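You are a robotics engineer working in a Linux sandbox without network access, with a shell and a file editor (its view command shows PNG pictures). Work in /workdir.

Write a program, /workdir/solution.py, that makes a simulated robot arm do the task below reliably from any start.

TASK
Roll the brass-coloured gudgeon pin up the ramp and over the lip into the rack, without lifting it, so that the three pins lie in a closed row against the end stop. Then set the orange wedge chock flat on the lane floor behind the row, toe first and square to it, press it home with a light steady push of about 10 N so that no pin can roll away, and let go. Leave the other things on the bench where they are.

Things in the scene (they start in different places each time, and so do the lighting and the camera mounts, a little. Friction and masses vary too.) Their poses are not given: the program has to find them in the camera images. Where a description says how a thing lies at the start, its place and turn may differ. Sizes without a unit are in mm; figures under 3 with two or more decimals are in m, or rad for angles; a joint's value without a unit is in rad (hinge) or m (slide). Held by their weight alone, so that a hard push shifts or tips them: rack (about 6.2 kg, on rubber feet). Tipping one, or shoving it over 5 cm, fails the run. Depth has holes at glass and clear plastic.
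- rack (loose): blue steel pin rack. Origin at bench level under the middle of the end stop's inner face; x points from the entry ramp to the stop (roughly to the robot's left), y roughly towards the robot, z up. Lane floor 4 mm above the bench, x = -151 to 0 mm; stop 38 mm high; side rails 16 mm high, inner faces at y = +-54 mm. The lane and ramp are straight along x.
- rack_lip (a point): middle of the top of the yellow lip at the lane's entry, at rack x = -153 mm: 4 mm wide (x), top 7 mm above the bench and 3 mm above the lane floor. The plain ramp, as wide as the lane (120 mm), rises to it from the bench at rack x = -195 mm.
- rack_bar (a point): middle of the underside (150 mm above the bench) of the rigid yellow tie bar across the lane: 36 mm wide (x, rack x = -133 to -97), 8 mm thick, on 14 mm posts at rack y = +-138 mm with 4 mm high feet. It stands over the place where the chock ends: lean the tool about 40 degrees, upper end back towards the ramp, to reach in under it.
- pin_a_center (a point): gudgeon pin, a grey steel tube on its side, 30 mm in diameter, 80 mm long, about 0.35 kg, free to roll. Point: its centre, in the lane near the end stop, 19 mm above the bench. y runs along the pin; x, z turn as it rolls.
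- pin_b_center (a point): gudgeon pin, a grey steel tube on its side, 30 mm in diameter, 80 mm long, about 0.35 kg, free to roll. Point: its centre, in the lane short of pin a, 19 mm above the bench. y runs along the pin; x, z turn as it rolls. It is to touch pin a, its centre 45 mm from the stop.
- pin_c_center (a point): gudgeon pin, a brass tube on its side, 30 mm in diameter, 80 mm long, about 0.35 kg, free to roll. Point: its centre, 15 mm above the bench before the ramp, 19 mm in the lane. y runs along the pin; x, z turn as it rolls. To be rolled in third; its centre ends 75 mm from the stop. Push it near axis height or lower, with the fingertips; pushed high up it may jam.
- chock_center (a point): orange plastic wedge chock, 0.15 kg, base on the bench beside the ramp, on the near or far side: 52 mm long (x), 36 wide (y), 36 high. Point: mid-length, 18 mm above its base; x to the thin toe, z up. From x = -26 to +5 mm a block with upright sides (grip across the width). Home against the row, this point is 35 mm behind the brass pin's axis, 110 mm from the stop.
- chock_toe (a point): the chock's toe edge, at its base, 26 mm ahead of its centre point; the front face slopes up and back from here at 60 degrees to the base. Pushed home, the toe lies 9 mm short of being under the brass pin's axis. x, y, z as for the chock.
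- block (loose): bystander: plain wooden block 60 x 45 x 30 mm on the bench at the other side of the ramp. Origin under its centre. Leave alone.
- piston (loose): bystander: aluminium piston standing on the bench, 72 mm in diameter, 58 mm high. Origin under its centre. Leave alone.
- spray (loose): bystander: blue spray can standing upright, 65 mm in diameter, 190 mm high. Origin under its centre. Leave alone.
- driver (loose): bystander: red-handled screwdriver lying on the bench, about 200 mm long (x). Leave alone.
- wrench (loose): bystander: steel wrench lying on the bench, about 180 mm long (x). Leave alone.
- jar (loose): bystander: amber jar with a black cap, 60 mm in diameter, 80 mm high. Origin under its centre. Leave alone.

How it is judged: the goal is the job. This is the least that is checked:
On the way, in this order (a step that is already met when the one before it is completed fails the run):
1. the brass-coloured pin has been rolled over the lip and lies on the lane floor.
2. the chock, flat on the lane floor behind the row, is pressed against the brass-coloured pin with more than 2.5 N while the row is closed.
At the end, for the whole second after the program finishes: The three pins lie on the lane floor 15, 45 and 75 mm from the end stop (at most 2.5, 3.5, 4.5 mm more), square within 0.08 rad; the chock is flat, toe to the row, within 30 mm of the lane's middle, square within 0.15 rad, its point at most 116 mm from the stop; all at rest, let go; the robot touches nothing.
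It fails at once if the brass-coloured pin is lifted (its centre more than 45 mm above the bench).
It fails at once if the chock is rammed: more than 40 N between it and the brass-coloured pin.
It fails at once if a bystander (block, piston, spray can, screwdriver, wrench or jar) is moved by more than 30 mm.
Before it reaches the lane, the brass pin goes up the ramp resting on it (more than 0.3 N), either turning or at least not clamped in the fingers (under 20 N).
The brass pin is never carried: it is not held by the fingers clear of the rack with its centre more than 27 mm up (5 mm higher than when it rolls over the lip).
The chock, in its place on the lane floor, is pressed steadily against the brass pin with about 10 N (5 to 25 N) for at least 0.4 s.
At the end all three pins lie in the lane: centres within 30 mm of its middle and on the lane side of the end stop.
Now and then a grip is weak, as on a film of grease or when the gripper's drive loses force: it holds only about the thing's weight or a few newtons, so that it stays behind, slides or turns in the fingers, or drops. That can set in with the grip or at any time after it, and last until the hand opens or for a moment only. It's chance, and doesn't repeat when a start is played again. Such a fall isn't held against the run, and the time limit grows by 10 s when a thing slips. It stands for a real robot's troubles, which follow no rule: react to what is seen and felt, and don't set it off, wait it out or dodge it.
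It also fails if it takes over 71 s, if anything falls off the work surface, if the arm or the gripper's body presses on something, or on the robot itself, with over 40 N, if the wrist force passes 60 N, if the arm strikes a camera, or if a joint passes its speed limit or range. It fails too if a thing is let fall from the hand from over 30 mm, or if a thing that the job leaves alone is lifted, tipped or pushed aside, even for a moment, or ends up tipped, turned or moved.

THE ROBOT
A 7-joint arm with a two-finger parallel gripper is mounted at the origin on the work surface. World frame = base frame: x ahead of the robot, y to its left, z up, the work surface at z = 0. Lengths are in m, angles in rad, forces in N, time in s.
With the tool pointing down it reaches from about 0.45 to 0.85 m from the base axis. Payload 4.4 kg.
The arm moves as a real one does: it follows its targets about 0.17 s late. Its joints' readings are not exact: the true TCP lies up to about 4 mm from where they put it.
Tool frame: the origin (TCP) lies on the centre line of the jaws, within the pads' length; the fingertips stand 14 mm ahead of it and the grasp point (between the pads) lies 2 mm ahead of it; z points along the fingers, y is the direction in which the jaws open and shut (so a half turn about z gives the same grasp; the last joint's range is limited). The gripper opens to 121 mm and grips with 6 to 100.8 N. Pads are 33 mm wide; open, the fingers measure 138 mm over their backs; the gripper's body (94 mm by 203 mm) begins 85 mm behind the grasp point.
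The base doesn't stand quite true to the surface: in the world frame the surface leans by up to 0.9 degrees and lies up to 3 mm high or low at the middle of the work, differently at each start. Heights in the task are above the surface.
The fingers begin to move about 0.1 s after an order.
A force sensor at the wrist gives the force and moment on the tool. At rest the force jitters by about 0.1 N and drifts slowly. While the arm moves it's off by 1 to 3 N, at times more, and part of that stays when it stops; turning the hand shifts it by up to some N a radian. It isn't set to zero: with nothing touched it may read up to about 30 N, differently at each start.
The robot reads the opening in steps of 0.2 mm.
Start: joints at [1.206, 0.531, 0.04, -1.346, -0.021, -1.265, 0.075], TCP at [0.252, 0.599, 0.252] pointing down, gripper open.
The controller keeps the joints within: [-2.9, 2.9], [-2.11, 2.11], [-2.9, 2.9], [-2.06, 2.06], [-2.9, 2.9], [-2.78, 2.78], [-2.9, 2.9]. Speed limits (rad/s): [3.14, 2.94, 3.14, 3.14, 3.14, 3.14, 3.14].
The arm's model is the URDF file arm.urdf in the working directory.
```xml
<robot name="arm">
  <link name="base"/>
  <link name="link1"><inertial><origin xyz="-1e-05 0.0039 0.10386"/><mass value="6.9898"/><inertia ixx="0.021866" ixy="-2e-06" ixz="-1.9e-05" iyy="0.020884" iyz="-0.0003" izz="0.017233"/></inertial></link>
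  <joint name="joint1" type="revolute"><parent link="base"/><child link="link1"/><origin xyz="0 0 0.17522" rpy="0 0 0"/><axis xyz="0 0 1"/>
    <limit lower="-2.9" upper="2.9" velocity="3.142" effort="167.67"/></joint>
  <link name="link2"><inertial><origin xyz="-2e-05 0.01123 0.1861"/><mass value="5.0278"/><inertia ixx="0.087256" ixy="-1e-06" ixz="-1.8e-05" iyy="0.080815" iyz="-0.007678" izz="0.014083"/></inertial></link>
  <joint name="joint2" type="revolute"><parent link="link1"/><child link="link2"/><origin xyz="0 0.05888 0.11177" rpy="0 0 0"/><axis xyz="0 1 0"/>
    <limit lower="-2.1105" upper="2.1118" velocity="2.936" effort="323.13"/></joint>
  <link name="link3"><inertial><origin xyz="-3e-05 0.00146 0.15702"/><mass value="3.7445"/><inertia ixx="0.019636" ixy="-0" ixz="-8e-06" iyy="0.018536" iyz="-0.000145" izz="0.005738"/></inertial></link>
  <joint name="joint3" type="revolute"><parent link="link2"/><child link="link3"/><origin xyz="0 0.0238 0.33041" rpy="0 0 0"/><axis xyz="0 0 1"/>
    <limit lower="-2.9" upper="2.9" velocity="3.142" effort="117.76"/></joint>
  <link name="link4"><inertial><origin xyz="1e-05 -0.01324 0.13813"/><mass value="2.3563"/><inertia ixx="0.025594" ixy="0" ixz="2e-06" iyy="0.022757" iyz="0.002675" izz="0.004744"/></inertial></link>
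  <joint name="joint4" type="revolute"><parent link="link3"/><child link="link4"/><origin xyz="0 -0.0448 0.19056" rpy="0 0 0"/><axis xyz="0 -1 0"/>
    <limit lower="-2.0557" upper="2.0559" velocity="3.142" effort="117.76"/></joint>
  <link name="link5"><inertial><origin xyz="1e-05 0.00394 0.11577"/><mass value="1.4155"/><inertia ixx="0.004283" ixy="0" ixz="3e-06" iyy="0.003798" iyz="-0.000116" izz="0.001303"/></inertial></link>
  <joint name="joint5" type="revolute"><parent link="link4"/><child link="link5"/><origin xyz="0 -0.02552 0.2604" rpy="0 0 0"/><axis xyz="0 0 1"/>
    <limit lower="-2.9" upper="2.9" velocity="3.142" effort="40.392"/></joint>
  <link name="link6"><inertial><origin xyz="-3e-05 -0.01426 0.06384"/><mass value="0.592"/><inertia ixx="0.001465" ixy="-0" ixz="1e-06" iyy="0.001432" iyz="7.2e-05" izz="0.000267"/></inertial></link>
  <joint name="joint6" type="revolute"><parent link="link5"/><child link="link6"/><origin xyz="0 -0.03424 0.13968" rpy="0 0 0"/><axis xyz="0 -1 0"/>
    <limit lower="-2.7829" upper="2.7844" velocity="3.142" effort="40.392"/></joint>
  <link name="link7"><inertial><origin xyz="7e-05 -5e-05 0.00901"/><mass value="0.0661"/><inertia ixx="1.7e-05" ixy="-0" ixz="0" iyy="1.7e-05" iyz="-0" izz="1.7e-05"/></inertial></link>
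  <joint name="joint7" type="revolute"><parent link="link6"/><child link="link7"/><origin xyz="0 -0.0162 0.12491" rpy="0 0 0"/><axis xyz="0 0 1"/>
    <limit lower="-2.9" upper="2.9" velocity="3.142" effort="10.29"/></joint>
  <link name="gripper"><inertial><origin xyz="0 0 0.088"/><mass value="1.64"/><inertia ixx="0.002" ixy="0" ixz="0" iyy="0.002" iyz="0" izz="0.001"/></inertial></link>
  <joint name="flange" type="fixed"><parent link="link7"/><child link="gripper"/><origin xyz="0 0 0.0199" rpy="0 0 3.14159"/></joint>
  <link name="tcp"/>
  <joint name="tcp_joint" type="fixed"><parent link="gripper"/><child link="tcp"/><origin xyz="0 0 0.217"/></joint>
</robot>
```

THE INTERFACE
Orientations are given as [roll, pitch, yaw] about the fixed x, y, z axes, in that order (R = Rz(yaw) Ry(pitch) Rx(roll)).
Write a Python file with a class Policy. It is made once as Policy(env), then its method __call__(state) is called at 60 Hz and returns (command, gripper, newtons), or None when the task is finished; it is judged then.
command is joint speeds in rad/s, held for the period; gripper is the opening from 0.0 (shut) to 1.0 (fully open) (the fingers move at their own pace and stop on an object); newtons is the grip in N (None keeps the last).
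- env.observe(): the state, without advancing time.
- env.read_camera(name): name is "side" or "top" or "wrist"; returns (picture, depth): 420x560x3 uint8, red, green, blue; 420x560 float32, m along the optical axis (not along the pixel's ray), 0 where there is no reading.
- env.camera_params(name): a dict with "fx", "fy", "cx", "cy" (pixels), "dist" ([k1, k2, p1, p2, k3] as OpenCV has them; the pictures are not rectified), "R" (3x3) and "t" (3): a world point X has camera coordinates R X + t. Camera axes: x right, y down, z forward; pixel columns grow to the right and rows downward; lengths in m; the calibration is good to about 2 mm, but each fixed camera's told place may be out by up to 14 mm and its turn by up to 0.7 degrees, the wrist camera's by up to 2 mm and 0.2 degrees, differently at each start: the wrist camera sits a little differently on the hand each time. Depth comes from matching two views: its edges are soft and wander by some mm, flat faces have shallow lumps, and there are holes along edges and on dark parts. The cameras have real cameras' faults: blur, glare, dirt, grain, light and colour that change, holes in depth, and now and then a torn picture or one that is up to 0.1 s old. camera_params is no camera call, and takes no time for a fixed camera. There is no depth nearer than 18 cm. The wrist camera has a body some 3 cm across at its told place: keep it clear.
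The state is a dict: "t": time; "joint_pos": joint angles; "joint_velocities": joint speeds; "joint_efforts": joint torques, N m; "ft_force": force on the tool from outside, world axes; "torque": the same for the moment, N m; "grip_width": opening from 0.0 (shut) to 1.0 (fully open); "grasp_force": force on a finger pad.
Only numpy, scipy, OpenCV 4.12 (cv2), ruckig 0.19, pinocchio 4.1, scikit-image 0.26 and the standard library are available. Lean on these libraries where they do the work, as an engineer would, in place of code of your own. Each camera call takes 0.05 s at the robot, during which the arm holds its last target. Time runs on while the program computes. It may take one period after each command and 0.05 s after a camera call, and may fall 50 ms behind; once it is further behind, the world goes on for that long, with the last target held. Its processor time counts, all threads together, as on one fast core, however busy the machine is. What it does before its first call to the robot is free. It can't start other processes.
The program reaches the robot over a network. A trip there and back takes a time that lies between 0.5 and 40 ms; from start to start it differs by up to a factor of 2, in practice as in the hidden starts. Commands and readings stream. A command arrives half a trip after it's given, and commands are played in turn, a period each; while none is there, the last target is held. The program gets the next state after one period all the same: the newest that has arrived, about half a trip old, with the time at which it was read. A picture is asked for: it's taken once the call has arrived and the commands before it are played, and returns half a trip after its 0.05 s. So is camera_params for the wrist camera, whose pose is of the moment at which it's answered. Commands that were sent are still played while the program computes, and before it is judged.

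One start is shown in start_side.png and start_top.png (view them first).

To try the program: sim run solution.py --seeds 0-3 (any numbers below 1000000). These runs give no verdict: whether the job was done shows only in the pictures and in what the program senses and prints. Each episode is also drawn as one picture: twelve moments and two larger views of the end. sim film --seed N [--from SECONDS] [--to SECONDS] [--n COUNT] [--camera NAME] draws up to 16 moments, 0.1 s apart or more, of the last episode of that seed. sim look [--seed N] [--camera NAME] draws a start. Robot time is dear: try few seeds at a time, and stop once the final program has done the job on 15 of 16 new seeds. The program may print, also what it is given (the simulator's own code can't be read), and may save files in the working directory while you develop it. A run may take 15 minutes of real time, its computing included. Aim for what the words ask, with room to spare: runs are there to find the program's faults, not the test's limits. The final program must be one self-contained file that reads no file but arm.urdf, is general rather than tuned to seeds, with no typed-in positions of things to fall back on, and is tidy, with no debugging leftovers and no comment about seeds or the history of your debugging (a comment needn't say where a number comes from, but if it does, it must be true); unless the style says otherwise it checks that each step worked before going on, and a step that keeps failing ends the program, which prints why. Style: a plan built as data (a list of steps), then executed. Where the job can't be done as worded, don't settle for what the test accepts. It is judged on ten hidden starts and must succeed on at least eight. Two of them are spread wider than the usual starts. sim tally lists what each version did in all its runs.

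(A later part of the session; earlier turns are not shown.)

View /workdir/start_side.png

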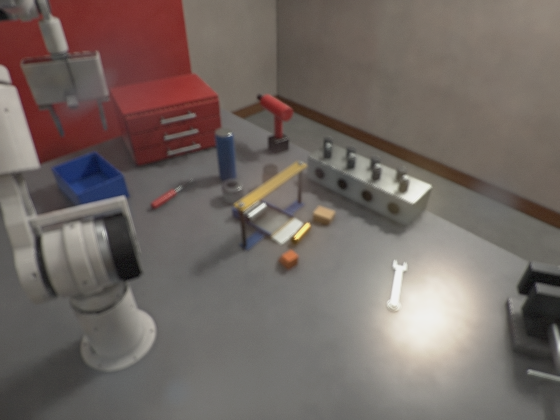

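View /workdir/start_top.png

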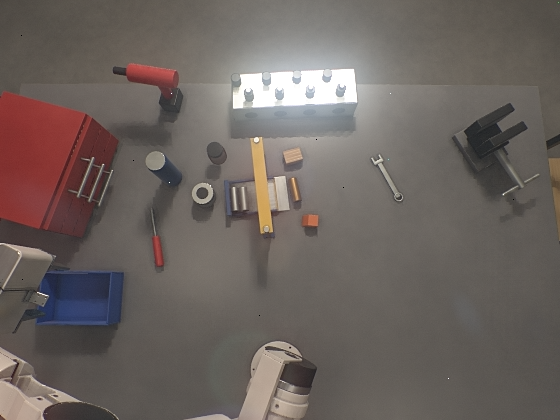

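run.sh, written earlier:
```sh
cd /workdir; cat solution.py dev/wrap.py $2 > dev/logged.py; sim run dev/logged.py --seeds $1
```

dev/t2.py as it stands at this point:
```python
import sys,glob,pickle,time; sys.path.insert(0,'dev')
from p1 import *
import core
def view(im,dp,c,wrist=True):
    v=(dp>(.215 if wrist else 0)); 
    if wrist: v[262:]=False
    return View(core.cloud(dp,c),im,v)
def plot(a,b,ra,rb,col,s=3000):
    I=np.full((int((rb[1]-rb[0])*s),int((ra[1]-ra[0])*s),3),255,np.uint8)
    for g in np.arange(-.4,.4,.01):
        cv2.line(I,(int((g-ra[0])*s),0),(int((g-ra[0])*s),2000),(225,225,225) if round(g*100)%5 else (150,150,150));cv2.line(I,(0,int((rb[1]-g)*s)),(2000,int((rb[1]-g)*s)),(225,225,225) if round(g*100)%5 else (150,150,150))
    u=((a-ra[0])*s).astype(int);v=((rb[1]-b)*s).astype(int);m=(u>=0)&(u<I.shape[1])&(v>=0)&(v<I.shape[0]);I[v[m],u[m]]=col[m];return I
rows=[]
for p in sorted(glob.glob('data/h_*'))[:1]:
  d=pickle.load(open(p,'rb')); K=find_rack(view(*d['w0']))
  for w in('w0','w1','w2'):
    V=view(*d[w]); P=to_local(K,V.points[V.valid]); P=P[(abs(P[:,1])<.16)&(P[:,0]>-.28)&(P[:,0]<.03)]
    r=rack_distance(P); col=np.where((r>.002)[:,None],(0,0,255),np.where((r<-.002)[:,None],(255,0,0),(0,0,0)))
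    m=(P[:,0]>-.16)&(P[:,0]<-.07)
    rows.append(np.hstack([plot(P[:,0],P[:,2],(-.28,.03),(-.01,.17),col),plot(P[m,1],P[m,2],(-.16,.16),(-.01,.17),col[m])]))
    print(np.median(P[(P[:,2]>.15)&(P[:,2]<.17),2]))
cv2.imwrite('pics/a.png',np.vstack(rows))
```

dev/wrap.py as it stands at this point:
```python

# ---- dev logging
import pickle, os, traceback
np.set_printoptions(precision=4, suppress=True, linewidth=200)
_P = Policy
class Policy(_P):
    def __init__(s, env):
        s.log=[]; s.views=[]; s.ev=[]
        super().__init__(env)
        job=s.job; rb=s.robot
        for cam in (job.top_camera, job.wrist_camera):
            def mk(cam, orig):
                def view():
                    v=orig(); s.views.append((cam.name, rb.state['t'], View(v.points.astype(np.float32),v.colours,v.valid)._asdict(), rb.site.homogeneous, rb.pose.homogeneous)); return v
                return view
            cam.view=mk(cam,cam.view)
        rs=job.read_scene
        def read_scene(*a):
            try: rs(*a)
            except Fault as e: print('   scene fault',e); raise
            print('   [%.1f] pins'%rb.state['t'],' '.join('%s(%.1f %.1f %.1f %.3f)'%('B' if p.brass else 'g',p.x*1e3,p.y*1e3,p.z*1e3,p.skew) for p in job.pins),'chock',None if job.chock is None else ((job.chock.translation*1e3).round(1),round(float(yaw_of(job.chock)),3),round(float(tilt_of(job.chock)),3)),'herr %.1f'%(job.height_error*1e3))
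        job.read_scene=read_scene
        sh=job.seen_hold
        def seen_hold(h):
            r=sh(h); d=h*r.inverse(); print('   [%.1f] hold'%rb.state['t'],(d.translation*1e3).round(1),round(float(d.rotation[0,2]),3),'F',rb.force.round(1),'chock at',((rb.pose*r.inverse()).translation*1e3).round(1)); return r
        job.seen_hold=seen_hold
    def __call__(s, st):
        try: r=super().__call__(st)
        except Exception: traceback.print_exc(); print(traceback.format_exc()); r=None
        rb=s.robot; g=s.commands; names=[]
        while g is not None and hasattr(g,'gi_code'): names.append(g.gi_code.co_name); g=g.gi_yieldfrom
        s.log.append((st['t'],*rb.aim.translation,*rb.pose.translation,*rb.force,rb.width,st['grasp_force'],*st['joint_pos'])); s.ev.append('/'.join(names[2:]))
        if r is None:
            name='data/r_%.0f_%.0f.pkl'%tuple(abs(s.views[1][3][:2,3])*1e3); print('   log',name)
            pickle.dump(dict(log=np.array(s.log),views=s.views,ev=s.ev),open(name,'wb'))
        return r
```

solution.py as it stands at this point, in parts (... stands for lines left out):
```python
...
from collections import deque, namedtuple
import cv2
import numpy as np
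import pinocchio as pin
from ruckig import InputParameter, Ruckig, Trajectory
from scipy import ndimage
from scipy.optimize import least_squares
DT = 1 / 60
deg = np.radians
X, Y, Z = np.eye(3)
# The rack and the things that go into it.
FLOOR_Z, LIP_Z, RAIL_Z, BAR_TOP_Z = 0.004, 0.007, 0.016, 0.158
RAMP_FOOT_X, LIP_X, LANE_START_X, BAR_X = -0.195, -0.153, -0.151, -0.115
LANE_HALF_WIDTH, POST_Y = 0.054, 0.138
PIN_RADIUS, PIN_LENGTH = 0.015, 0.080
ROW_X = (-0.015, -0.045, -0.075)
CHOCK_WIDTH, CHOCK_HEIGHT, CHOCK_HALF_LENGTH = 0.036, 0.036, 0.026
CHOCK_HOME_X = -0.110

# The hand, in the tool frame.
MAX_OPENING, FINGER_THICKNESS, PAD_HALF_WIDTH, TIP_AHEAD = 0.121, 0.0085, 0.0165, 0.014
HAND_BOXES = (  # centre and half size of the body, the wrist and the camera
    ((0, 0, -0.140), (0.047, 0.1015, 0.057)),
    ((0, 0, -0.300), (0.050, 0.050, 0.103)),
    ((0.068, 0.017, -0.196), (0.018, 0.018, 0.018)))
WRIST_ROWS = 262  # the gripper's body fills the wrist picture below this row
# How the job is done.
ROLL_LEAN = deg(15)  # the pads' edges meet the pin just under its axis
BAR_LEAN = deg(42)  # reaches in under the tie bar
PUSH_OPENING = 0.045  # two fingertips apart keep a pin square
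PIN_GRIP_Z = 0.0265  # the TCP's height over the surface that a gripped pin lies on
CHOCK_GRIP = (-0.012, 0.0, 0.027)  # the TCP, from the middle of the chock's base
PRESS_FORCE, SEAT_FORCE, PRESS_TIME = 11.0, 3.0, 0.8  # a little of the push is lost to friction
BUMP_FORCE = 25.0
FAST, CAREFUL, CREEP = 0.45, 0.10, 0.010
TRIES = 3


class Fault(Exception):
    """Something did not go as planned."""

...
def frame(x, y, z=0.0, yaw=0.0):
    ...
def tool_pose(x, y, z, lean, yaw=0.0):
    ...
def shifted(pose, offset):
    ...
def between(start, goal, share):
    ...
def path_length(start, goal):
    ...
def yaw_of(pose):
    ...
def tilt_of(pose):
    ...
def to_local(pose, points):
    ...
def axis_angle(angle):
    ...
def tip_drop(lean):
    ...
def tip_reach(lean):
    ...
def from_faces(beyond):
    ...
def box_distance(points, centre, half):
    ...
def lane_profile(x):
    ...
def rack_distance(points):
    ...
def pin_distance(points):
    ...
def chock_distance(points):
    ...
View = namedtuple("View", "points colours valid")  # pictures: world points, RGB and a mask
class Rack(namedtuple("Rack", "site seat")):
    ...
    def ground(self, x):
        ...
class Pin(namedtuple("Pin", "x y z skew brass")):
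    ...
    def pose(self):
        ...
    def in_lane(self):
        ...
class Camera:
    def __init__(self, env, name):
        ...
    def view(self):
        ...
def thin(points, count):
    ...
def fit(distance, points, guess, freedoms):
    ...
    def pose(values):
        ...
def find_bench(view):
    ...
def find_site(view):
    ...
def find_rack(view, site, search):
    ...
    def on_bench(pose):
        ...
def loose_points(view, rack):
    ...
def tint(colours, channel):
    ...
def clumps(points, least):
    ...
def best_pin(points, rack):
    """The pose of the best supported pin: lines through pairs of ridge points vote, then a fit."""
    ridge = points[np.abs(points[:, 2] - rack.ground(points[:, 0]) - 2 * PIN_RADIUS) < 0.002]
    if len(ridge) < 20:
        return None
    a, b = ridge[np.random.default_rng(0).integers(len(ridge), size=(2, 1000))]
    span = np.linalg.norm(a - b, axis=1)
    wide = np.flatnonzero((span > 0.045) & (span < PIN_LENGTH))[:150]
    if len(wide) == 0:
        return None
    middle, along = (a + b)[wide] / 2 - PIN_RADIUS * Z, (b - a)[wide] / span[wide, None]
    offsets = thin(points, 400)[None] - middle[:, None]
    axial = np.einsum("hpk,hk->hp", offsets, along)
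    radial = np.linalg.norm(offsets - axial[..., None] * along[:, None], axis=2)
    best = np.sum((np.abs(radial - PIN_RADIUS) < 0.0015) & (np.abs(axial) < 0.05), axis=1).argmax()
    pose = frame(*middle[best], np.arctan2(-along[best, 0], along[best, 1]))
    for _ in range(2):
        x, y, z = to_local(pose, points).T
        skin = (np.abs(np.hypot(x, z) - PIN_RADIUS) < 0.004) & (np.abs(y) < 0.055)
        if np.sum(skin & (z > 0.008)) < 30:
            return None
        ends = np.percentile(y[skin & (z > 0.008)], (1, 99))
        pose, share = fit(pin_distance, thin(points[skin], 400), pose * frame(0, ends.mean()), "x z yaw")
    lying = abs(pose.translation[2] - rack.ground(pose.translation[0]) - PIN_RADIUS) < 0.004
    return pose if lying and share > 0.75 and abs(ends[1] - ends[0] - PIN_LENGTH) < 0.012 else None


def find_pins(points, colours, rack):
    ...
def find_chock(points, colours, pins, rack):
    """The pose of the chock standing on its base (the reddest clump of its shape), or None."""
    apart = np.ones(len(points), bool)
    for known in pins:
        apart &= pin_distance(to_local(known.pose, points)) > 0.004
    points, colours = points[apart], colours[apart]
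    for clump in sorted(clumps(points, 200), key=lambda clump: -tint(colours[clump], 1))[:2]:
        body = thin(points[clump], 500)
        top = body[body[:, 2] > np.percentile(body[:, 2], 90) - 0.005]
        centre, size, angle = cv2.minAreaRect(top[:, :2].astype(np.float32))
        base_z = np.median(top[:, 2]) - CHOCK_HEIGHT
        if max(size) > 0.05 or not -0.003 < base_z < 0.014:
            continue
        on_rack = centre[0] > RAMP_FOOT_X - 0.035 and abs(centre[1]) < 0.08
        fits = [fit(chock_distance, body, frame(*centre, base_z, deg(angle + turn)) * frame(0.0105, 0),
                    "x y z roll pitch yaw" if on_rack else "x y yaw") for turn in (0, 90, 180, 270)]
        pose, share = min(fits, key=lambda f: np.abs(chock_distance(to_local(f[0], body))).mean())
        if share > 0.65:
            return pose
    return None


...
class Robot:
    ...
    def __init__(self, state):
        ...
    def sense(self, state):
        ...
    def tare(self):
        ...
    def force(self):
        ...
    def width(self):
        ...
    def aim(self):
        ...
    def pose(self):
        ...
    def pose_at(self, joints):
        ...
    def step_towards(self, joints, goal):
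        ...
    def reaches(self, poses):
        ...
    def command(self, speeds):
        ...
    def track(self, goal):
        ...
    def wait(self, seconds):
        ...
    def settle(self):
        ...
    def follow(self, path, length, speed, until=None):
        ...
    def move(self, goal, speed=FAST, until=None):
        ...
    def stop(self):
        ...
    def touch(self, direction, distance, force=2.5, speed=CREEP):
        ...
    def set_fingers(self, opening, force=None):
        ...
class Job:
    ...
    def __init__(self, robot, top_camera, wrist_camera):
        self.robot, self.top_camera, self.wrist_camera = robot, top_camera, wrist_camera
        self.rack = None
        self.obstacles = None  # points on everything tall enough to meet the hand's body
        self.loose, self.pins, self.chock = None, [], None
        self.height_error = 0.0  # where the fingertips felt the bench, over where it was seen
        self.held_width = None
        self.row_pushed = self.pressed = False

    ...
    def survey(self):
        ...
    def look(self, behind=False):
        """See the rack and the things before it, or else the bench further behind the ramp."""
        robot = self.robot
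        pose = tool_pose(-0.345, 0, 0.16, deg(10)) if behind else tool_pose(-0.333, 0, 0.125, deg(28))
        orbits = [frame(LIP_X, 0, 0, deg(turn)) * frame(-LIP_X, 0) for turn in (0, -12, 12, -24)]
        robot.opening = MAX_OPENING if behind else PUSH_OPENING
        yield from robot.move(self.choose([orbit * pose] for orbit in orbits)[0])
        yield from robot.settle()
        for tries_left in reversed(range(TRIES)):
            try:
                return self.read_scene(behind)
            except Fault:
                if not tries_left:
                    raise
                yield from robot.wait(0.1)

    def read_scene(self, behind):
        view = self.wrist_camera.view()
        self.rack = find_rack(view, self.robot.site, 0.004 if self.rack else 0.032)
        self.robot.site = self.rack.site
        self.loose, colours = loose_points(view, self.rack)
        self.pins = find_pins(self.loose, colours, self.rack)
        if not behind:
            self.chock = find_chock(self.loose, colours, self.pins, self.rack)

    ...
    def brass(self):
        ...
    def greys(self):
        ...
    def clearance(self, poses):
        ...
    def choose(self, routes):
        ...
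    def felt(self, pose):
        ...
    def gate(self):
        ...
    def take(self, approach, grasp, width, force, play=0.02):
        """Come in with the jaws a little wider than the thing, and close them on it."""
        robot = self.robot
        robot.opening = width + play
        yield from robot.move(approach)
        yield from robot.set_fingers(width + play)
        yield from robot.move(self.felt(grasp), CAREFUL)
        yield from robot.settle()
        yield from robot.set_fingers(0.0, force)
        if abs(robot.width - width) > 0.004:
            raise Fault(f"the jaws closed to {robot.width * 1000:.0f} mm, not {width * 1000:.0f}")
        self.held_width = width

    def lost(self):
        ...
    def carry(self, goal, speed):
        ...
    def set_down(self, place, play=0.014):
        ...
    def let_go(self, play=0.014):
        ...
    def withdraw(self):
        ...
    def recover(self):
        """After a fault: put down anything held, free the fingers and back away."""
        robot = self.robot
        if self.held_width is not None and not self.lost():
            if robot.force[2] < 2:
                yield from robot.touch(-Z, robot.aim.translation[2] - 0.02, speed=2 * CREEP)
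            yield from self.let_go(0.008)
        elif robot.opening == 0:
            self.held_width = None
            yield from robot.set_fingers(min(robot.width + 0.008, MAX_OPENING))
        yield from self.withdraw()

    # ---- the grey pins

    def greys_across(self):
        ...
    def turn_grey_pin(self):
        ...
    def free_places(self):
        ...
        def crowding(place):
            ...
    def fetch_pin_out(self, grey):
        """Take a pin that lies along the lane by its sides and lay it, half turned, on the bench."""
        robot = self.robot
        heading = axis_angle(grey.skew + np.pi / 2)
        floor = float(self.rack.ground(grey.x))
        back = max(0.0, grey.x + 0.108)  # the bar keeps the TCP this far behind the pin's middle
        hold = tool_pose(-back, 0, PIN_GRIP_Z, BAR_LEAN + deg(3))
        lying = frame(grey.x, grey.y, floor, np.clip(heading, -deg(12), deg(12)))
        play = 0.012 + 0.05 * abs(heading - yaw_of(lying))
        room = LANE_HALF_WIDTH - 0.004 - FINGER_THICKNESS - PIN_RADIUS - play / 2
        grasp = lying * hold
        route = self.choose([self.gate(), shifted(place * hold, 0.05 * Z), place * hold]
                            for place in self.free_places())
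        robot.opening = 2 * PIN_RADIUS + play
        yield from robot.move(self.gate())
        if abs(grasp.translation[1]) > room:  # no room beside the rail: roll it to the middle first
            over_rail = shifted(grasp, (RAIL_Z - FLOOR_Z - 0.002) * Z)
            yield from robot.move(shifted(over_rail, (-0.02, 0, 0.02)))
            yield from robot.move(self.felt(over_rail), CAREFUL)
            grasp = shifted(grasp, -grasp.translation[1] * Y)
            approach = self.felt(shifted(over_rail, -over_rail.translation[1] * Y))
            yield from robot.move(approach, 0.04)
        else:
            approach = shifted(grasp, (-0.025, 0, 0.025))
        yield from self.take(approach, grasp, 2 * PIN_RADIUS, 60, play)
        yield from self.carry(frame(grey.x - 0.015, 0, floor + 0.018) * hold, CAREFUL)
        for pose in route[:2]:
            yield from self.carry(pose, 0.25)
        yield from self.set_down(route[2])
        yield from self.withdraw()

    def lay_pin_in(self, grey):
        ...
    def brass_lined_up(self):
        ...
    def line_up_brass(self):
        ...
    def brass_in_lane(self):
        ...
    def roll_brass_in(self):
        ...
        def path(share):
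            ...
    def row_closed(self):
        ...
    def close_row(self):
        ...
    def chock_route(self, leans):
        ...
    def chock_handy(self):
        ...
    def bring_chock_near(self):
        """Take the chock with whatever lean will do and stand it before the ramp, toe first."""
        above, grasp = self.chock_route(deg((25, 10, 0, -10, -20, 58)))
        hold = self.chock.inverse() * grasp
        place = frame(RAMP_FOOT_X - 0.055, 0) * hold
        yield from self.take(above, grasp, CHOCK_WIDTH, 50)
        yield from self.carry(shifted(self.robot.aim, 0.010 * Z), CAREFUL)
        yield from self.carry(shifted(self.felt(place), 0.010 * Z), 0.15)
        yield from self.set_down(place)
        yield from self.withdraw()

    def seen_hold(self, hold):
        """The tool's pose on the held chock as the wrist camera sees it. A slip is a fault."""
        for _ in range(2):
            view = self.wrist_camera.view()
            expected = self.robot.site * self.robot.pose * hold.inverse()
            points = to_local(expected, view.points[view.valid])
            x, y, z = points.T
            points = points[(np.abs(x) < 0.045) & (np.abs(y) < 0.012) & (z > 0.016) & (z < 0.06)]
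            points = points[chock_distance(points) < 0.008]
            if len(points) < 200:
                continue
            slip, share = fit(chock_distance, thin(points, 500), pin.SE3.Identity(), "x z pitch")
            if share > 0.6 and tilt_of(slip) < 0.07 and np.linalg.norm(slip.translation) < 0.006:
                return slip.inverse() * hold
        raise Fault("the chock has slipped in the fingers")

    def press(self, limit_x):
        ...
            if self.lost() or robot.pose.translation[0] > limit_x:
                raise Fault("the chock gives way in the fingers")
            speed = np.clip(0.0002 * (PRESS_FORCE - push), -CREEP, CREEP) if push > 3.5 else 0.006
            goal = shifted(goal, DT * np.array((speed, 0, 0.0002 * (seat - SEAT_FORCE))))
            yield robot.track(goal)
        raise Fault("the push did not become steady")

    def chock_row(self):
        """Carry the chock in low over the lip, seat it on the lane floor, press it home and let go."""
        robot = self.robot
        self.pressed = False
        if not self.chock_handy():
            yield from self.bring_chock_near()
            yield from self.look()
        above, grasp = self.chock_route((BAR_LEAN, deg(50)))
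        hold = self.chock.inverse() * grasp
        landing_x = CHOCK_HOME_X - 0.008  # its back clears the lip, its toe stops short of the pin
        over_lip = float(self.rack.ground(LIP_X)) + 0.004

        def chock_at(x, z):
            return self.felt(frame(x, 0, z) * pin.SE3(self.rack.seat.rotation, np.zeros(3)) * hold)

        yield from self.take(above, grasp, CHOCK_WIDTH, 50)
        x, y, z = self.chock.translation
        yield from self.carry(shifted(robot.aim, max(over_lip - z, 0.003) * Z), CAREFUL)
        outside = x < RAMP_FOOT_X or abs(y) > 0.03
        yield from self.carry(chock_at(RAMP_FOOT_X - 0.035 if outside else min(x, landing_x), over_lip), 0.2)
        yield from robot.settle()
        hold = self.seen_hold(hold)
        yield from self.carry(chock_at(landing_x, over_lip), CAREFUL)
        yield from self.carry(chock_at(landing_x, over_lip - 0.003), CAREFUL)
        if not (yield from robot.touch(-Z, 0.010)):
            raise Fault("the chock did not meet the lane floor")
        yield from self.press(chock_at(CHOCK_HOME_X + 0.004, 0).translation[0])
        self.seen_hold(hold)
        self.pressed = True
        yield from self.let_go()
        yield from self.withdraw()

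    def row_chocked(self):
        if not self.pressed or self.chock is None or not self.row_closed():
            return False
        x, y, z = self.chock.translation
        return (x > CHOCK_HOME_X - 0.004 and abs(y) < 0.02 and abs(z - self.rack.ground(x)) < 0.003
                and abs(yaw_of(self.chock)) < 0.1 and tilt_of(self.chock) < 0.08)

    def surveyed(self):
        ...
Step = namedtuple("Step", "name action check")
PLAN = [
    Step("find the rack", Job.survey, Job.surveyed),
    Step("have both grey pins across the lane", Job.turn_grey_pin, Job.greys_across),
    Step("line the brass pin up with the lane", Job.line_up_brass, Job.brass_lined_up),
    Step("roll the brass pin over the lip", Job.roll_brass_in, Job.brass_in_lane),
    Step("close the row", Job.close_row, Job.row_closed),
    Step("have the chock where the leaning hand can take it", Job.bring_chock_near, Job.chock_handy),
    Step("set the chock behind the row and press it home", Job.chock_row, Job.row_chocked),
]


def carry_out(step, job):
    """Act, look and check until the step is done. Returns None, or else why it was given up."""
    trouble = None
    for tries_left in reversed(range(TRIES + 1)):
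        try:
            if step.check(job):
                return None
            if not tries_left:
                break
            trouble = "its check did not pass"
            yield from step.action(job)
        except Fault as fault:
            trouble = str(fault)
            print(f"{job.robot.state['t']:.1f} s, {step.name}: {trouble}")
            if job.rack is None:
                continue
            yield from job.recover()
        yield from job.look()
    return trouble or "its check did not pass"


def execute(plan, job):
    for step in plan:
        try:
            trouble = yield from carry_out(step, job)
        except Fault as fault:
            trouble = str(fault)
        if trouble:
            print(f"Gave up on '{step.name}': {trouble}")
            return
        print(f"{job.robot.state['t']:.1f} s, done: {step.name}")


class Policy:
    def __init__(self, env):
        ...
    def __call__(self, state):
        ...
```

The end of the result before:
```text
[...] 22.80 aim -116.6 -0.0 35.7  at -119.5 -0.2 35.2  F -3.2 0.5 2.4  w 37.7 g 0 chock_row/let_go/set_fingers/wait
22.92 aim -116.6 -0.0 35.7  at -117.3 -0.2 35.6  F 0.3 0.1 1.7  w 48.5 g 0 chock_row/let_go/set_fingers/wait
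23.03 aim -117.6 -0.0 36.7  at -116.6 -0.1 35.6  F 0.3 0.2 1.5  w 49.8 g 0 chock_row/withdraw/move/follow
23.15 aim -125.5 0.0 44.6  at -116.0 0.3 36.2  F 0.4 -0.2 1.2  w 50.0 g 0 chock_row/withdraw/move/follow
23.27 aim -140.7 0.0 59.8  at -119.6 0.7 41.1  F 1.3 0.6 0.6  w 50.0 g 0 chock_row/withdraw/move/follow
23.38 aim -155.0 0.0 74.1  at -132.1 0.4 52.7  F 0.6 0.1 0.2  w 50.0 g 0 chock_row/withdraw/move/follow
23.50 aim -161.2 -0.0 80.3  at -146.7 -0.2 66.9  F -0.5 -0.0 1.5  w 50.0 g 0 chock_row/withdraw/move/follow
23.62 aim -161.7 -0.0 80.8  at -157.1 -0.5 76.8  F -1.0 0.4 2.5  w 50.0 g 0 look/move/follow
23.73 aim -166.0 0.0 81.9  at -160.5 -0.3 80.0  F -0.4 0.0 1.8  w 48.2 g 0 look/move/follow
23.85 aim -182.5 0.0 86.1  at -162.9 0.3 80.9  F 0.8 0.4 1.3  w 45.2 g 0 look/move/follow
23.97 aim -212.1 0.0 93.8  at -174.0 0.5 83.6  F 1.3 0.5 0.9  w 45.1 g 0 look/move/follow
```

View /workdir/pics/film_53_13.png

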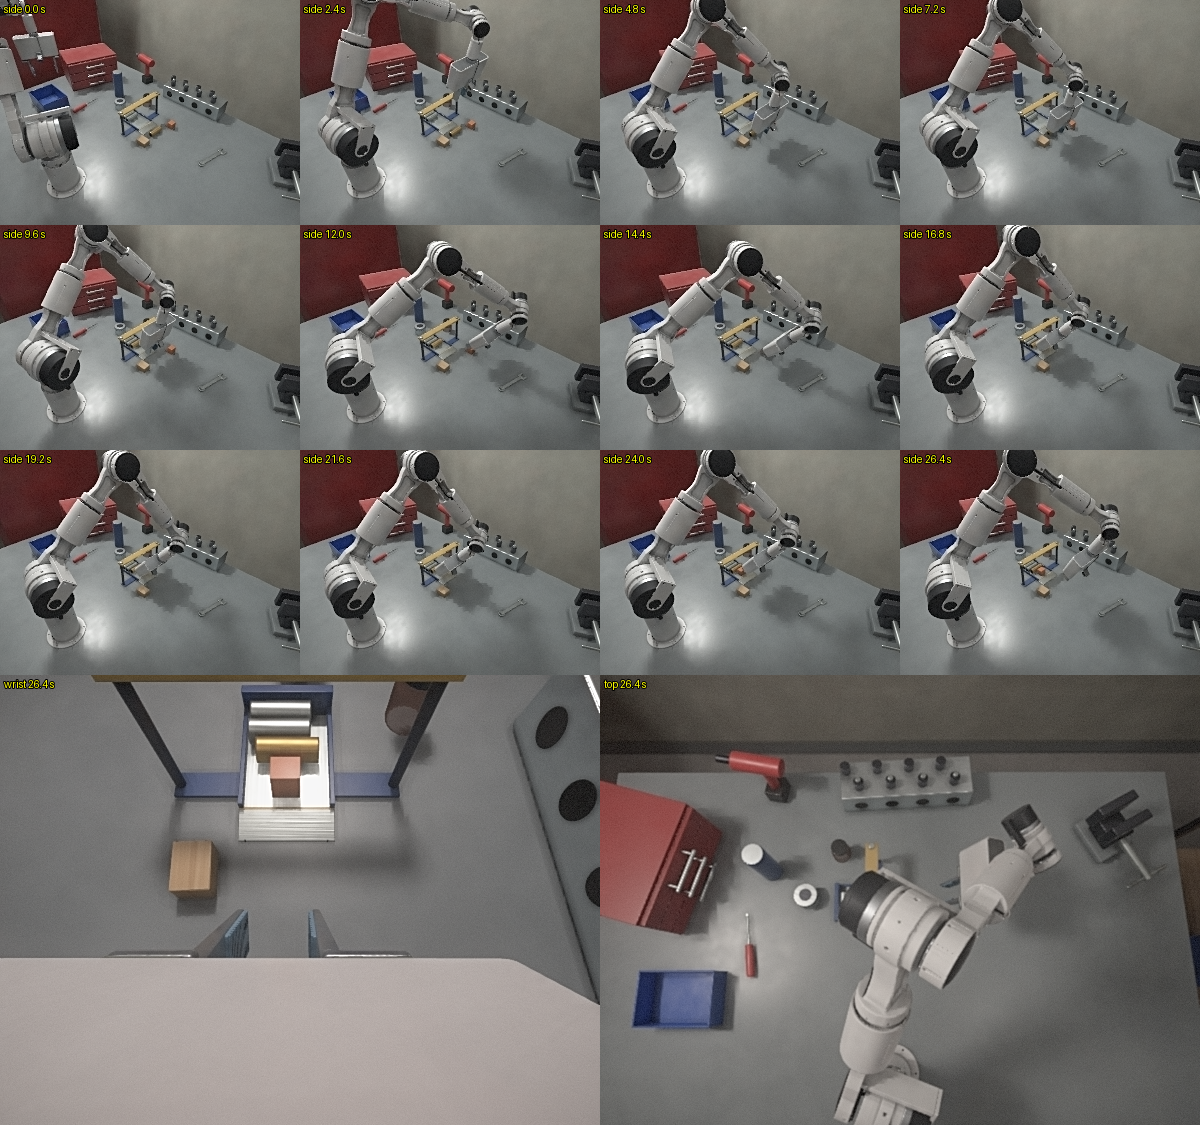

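```bash
cd /workdir; cat > dev/hand.py <<'E'
import sys,pickle; sys.path.insert(0,'.')
from solution import *
src=open('dev/t2.py').read(); exec(src[src.index('def plot'):src.index('rows=[]')])
d=pickle.load(open(sys.argv[1],'rb')); rows=[]
for n,t,v,site,pose in d['views']:
    if n!='wrist' or pose[2,3]>.06: continue
    v=View(**v); E=pin.SE3(site)*pin.SE3(pose)*tool_pose(*CHOCK_GRIP,BAR_LEAN).inverse()
    P=to_local(E,v.points[v.valid]); C=v.colours[v.valid][:,::-1]; m=abs(P[:,1])<.012; m2=P[:,2]>.02
    a=plot(P[m,0],P[m,2],(-.05,.06),(-.02,.06),C[m]//2,5000); b=plot(P[m2,0],P[m2,1],(-.05,.06),(-.04,.04),C[m2]//2,5000)
    cv2.polylines(a,[np.array([((x+.05)*5000,(.06-z)*5000) for x,z in[(-.026,0),(.026,0),(.0052,.036),(-.026,.036)]],int)],True,(0,160,0))
    rows.append(np.hstack([cv2.resize(v.colours[130:262,170:350,::-1],(545,a.shape[0])),a,cv2.resize(b,a.shape[1::-1])]))
cv2.imwrite('pics/a.png',np.vstack(rows))
E
python dev/hand.py data/r_527_175.pkl
```

View /workdir/pics/a.png

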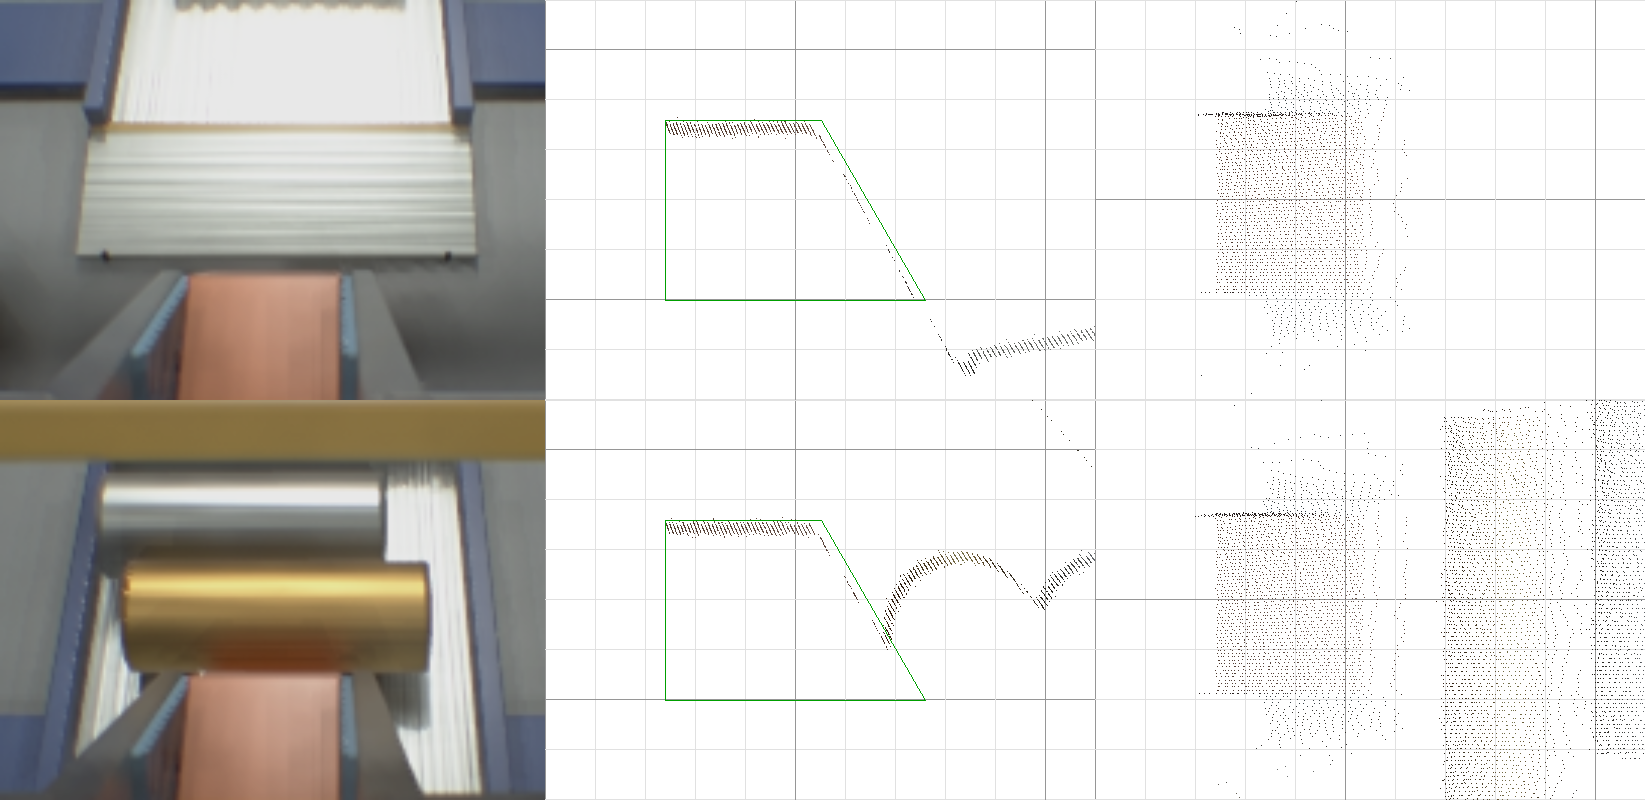

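```bash
cd /workdir; python - <<'E'
s=open('solution.py').read()
def rep(a,b):
    global s
    assert s.count(a)==1,(s.count(a),a); s=s.replace(a,b)
def between(a,b,new):
    global s
    i=s.index(a); j=s.index(b,i); s=s[:i]+new+s[j:]
rep("CHOCK_HOME_X = -0.110","CHOCK_TOP_EDGE_X = CHOCK_HALF_LENGTH - CHOCK_HEIGHT / np.tan(deg(60))\nCHOCK_HOME_X = -0.110")
rep("0.45, 0.10, 0.010","0.45, 0.10, 0.007")
rep("frame(0.0105, 0),","top_to_base,")
rep("""    points, colours = points[apart], colours[apart]
    for clump""","""    points, colours = points[apart], colours[apart]
    top_to_base = frame((CHOCK_HALF_LENGTH - CHOCK_TOP_EDGE_X) / 2, 0)
    for clump""")
rep("""    return None


# ---------------------------------------------------------------- the robot""",'''    return None


def find_slip(view, expected):
    """How a held chock has moved from its expected world pose, by its top face; None if it is gone."""
    x, y, z = to_local(expected, view.points[view.valid]).T
    near = (np.abs(x + 0.01) < 0.028) & (np.abs(y) < 0.012) & (np.abs(z - CHOCK_HEIGHT) < 0.006)
    x, z = x[near], z[near]
    on_top = np.ones(len(x), bool)
    for band in (0.003, 0.0018, 0.0018):
        if on_top.sum() < 200:
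            return None
        top = np.polyfit(x[on_top], z[on_top], 1)
        on_top = np.abs(np.polyval(top, x) - z) < band
    edge = np.percentile(x[on_top], 99.5)
    turn = pin.rpy.rpyToMatrix(0.0, -np.arctan(top[0]), 0.0)
    return pin.SE3(turn, (edge, 0, np.polyval(top, edge)) - turn @ (CHOCK_TOP_EDGE_X, 0, CHOCK_HEIGHT))


# ---------------------------------------------------------------- the robot''')
between("        for tries_left in reversed(range(TRIES)):\n            try:\n                return self.read_scene","    def read_scene",'''        for tries_left in reversed(range(TRIES)):
            try:
                self.read_scene(behind)
                if behind or (len(self.pins) == 3 and self.chock is not None):
                    return
            except Fault:
                if not tries_left:
                    raise
            yield from robot.wait(0.1)

''')
between("    def seen_hold","    def chock_row",'''    def take_chock(self, above, grasp, lift):
        """Grip the chock and raise it a little. Returns the tool's pose on it."""
        yield from self.take(above, grasp, CHOCK_WIDTH, 50)
        yield from self.carry(shifted(self.robot.aim, lift * Z), CAREFUL)
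        return (yield from self.check_hold(self.chock.inverse() * grasp))

    def check_hold(self, hold):
        """The tool's pose on the held chock as the wrist camera sees it. A slip is a fault."""
        yield from self.robot.settle()
        for _ in range(2):
            slip = find_slip(self.wrist_camera.view(), self.robot.site * self.robot.pose * hold.inverse())
            if slip is not None and tilt_of(slip) < 0.06 and np.linalg.norm(slip.translation) < 0.006:
                return slip.inverse() * hold
            yield from self.robot.wait(0.1)
        raise Fault("the chock has slipped in the fingers")

    def press(self, force, seconds, limit_x):
        """Keep the chock seated and push it on until the force has been steady for so long."""
        robot = self.robot
        goal, steady = robot.aim, 0.0
        for _ in range(round(7 / DT)):
            push, seat = -robot.force[0], robot.force[2]
            steady = steady + DT if abs(push - force) < 2 else 0.0
            if steady > seconds:
                return
            if self.lost() or robot.pose.translation[0] > limit_x:
                raise Fault("the chock gives way in the fingers")
            goal = shifted(goal, DT * np.array((PUSH_GAIN * (force - push), 0, SEAT_GAIN * (seat - SEAT_FORCE))))
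            yield robot.track(goal)
        raise Fault("the push did not become steady")

''')
rep("BUMP_FORCE = 25.0","PUSH_GAIN, SEAT_GAIN = 0.0005, 0.00025  # m/s per N of force error\nBUMP_FORCE = 25.0")
rep("""        hold = self.chock.inverse() * grasp
        place = frame(RAMP_FOOT_X - 0.055, 0) * hold
        yield from self.take(above, grasp, CHOCK_WIDTH, 50)
        yield from self.carry(shifted(self.robot.aim, 0.010 * Z), CAREFUL)
""","""        place = frame(RAMP_FOOT_X - 0.055, 0) * self.chock.inverse() * grasp
        yield from self.take_chock(above, grasp, 0.010)
""")
rep("""        hold = self.chock.inverse() * grasp
        landing_x""","""        landing_x""")
rep("""        yield from self.take(above, grasp, CHOCK_WIDTH, 50)
        x, y, z = self.chock.translation
        yield from self.carry(shifted(robot.aim, max(over_lip - z, 0.003) * Z), CAREFUL)
""","""        x, y, z = self.chock.translation
        hold = yield from self.take_chock(above, grasp, max(over_lip - z, 0.003))
""")
rep("""        yield from robot.settle()
        hold = self.seen_hold(hold)
""","""        hold = yield from self.check_hold(hold)
""")
rep("""        yield from self.press(chock_at(CHOCK_HOME_X + 0.004, 0).translation[0])
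        self.seen_hold(hold)
        self.pressed = True
""","""        limit_x = chock_at(CHOCK_HOME_X + 0.005, 0).translation[0]
        yield from self.press(PRESS_FORCE, PRESS_TIME, limit_x)
        yield from self.check_hold(hold)
        self.pressed = True
        yield from self.press(2.5, 0.1, limit_x)  # ease off, so that the arm does not spring forward
""")
rep("            return self.felt(frame(x, 0, z) * pin.SE3(self.rack.seat.rotation, np.zeros(3)) * hold)","            return self.felt(pin.SE3(self.rack.seat.rotation, np.array((x, 0, z))) * hold)")
rep("self.row_pushed = self.pressed = False","self.pressed = False")
rep("""        yield from self.withdraw()

    # ---- the grey""","""        yield from self.withdraw()
        yield from self.look()

    # ---- the grey""")
rep('''put down anything held, free the fingers and back away."""
        robot = self.robot
''','''put down anything held, free the fingers, back away and look afresh."""
        robot = self.robot
        if self.rack is None:
            return
''')
between("def carry_out","class Policy",'''def carry_out(step, job):
    """Act, look and check until the step is done. Returns None, or else why it was given up."""
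    trouble = None
    for _ in range(TRIES):
        try:
            if trouble:
                yield from job.recover()
            if not step.check(job):
                yield from step.action(job)
                yield from job.look()
            if step.check(job):
                return None
            trouble = "the result does not look right"
        except Fault as fault:
            trouble = str(fault)
        print(f"{job.robot.state['t']:.1f} s, trying to {step.name}: {trouble}")
    return trouble


def execute(plan, job):
    for step in plan:
        trouble = yield from carry_out(step, job)
        if trouble:
            print(f"Gave up, could not {step.name}: {trouble}")
            return
        print(f"{job.robot.state['t']:.1f} s, done: {step.name}")


''')
open('solution.py','w').write(s)
s=open('dev/wrap.py').read()
rep("sh=job.seen_hold","sh=job.check_hold"); rep("r=sh(h);","r=yield from sh(h);"); rep("job.seen_hold=","job.check_hold=")
open('dev/wrap.py','w').write(s)
E
bash dev/run.sh 14-14; bash dev/run.sh 1-2
```

```text
seed 14: ran (49.02 s, 0.96 s of it while the program computed)
  peaks (forces smoothed over 0.04 s; joint_speed as a share of its limit): {'wrist_N': 10.32, 'joint_speed': 0.79}
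  printed:
       [3.6] pins g(-14.9 1.1 19.4 0.010) g(-97.3 13.3 20.3 1.480) B(-223.4 4.4 15.1 0.013) chock (array([-241.6, -104.9,    0. ]), -0.113, 0.0) herr 0.0
    3.6 s, done: find the rack
       [4.9] pins g(-223.7 5.2 15.0 0.007) chock (array([-241.6, -104.9,    0. ]), -0.113, 0.0) herr 0.0
       [15.1] pins B(-223.5 4.8 15.1 0.007) g(-310.2 -3.2 14.9 0.667) chock (array([-241.6, -104.9,    0. ]), -0.113, 0.0) herr 0.0
       [24.2] pins g(-14.8 1.0 19.2 0.012) g(-44.5 2.6 19.8 0.001) B(-223.6 4.6 15.0 -0.002) chock (array([-241.9, -104.7,    0. ]), -0.117, 0.0) herr 0.0
    24.2 s, done: have both grey pins across the lane
    24.2 s, done: line the brass pin up with the lane
       [31.6] pins g(-15.4 1.3 19.3 0.004) g(-44.9 2.8 19.5 -0.002) B(-74.7 4.8 20.4 0.003) chock (array([-241.7, -104.6,    0.1]), -0.116, 0.0) herr 0.7
    31.6 s, done: roll the brass pin over the lip
    31.6 s, done: close the row
    31.6 s, done: have the chock where the leaning hand can take it
       [35.0] hold [-0.8 -0.  -1.6] 0.008 F [ 0.2 -0.5 -1.4] chock at [-243.1 -104.9   13.2]
       [36.2] hold [ 0.1 -0.  -0.2] 0.005 F [ 0.5 -0.3 -1.6] chock at [-230.1   -1.1   14.2]
       [43.4] hold [-0.3 -0.   0.2] -0.003 F [-10.2   0.    3.4] chock at [-109.8   -0.4    5.8]
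       [47.5] pins g(-15.1 0.9 19.3 0.004) g(-44.1 2.2 19.9 0.005) B(-74.6 4.7 20.3 0.011) chock (array([-110. ,    2.9,    5.9]), 0.001, 0.017) herr 0.7
    47.5 s, done: set the chock behind the row and press it home
       log data/r_503_11.pkl
seed 14 drawn, picture: /workdir/pics/film_54_14.png
1 run
seed 1: ran (35.93 s, 0.69 s of it while the program computed)
  peaks (forces smoothed over 0.04 s; joint_speed as a share of its limit): {'wrist_N': 10.24, 'joint_speed': 0.76}
  printed:
       [3.4] pins g(-14.9 -1.5 19.2 -0.005) g(-44.4 -8.7 19.8 -0.002) B(-228.8 5.9 15.0 -0.015) chock (array([-224.4, -117.1,    0. ]), -0.147, 0.0) herr 0.0
    3.4 s, done: find the rack
    3.4 s, done: have both grey pins across the lane
    3.4 s, done: line the brass pin up with the lane
       [11.0] pins g(-14.9 -1.9 19.1 -0.005) g(-44.2 -9.3 19.9 -0.016) B(-74.5 6.0 20.3 0.007) chock (array([-224.9, -116.6,   -0.1]), -0.139, 0.0) herr 0.8
    11.0 s, done: roll the brass pin over the lip
    11.0 s, done: close the row
       [14.3] hold [-1.1 -0.   0.7] 0.055 F [ 0.4  0.3 -1.4] chock at [-226.1 -116.8   11.8]
       [19.2] pins g(-14.9 -2.2 19.1 0.005) g(-43.9 -9.0 19.9 -0.015) B(-74.4 5.7 20.3 0.002) chock (array([-250.9,    2.2,    0.1]), 0.004, 0.0) herr 0.8
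    19.2 s, done: have the chock where the leaning hand can take it
       [22.3] hold [-0.   0.  -1.2] 0.005 F [-1.6 -0.5 -1.7] chock at [-251.5    1.8   13.1]
       [23.1] hold [ 0.5  0.  -0.1] -0.004 F [-1.3 -0.2 -1.8] chock at [-229.8   -0.5   14.5]
       [30.5] hold [-0.2  0.   0.1] 0.003 F [-10.2  -0.7   3.6] chock at [-109.3   -0.3    6. ]
       [34.4] pins g(-15.4 -1.5 19.1 -0.004) g(-45.0 -9.1 19.6 0.000) B(-74.7 5.8 20.2 0.005) chock (array([-109.9,    4.3,    5.9]), 0.016, 0.013) herr 0.8
    34.4 s, done: set the chock behind the row and press it home
       log data/r_538_138.pkl
seed 2: ran (29.39 s, 0.56 s of it while the program computed)
  peaks (forces smoothed over 0.04 s; joint_speed as a share of its limit): {'wrist_N': 13.3, 'joint_speed': 0.76}
  printed:
       [3.3] pins g(-15.3 4.5 19.4 -0.012) g(-45.0 2.6 19.7 -0.013) B(-227.2 3.6 15.0 0.036) chock (array([-249.3, -112. ,   -0. ]), -0.189, 0.0) herr 0.0
    3.3 s, done: find the rack
    3.3 s, done: have both grey pins across the lane
    3.3 s, done: line the brass pin up with the lane
       [10.8] pins g(-15.5 5.0 19.2 -0.009) g(-44.7 2.7 19.6 0.002) B(-74.8 3.4 20.3 0.014) chock (array([-249.2, -112.1,    0.2]), -0.192, 0.0) herr 2.1
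    10.8 s, done: roll the brass pin over the lip
    10.8 s, done: close the row
    10.8 s, done: have the chock where the leaning hand can take it
       [14.1] hold [-0.9  0.  -3.6] 0.011 F [-0.3  0.  -1.6] chock at [-250.4 -112.1   12.5]
       [15.3] hold [ 0.2  0.  -0.1] 0.003 F [-0.   0.1 -1.3] chock at [-229.9   -0.5   15.6]
       [22.9] hold [-0.2  0.   0.1] -0.005 F [-10.2   0.5   3.5] chock at [-109.7   -0.5    5.9]
       [27.9] pins g(-15.3 4.4 19.2 -0.006) g(-43.9 2.9 20.0 0.003) B(-74.6 4.3 20.4 0.006) chock (array([-110.4,    1.7,    5.6]), -0.015, 0.023) herr 2.1
    27.9 s, done: set the chock behind the row and press it home
       log data/r_549_166.pkl
seed 1 drawn, picture: /workdir/pics/film_56_1.png
seed 2 drawn, picture: /workdir/pics/film_56_2.png
2 run
```

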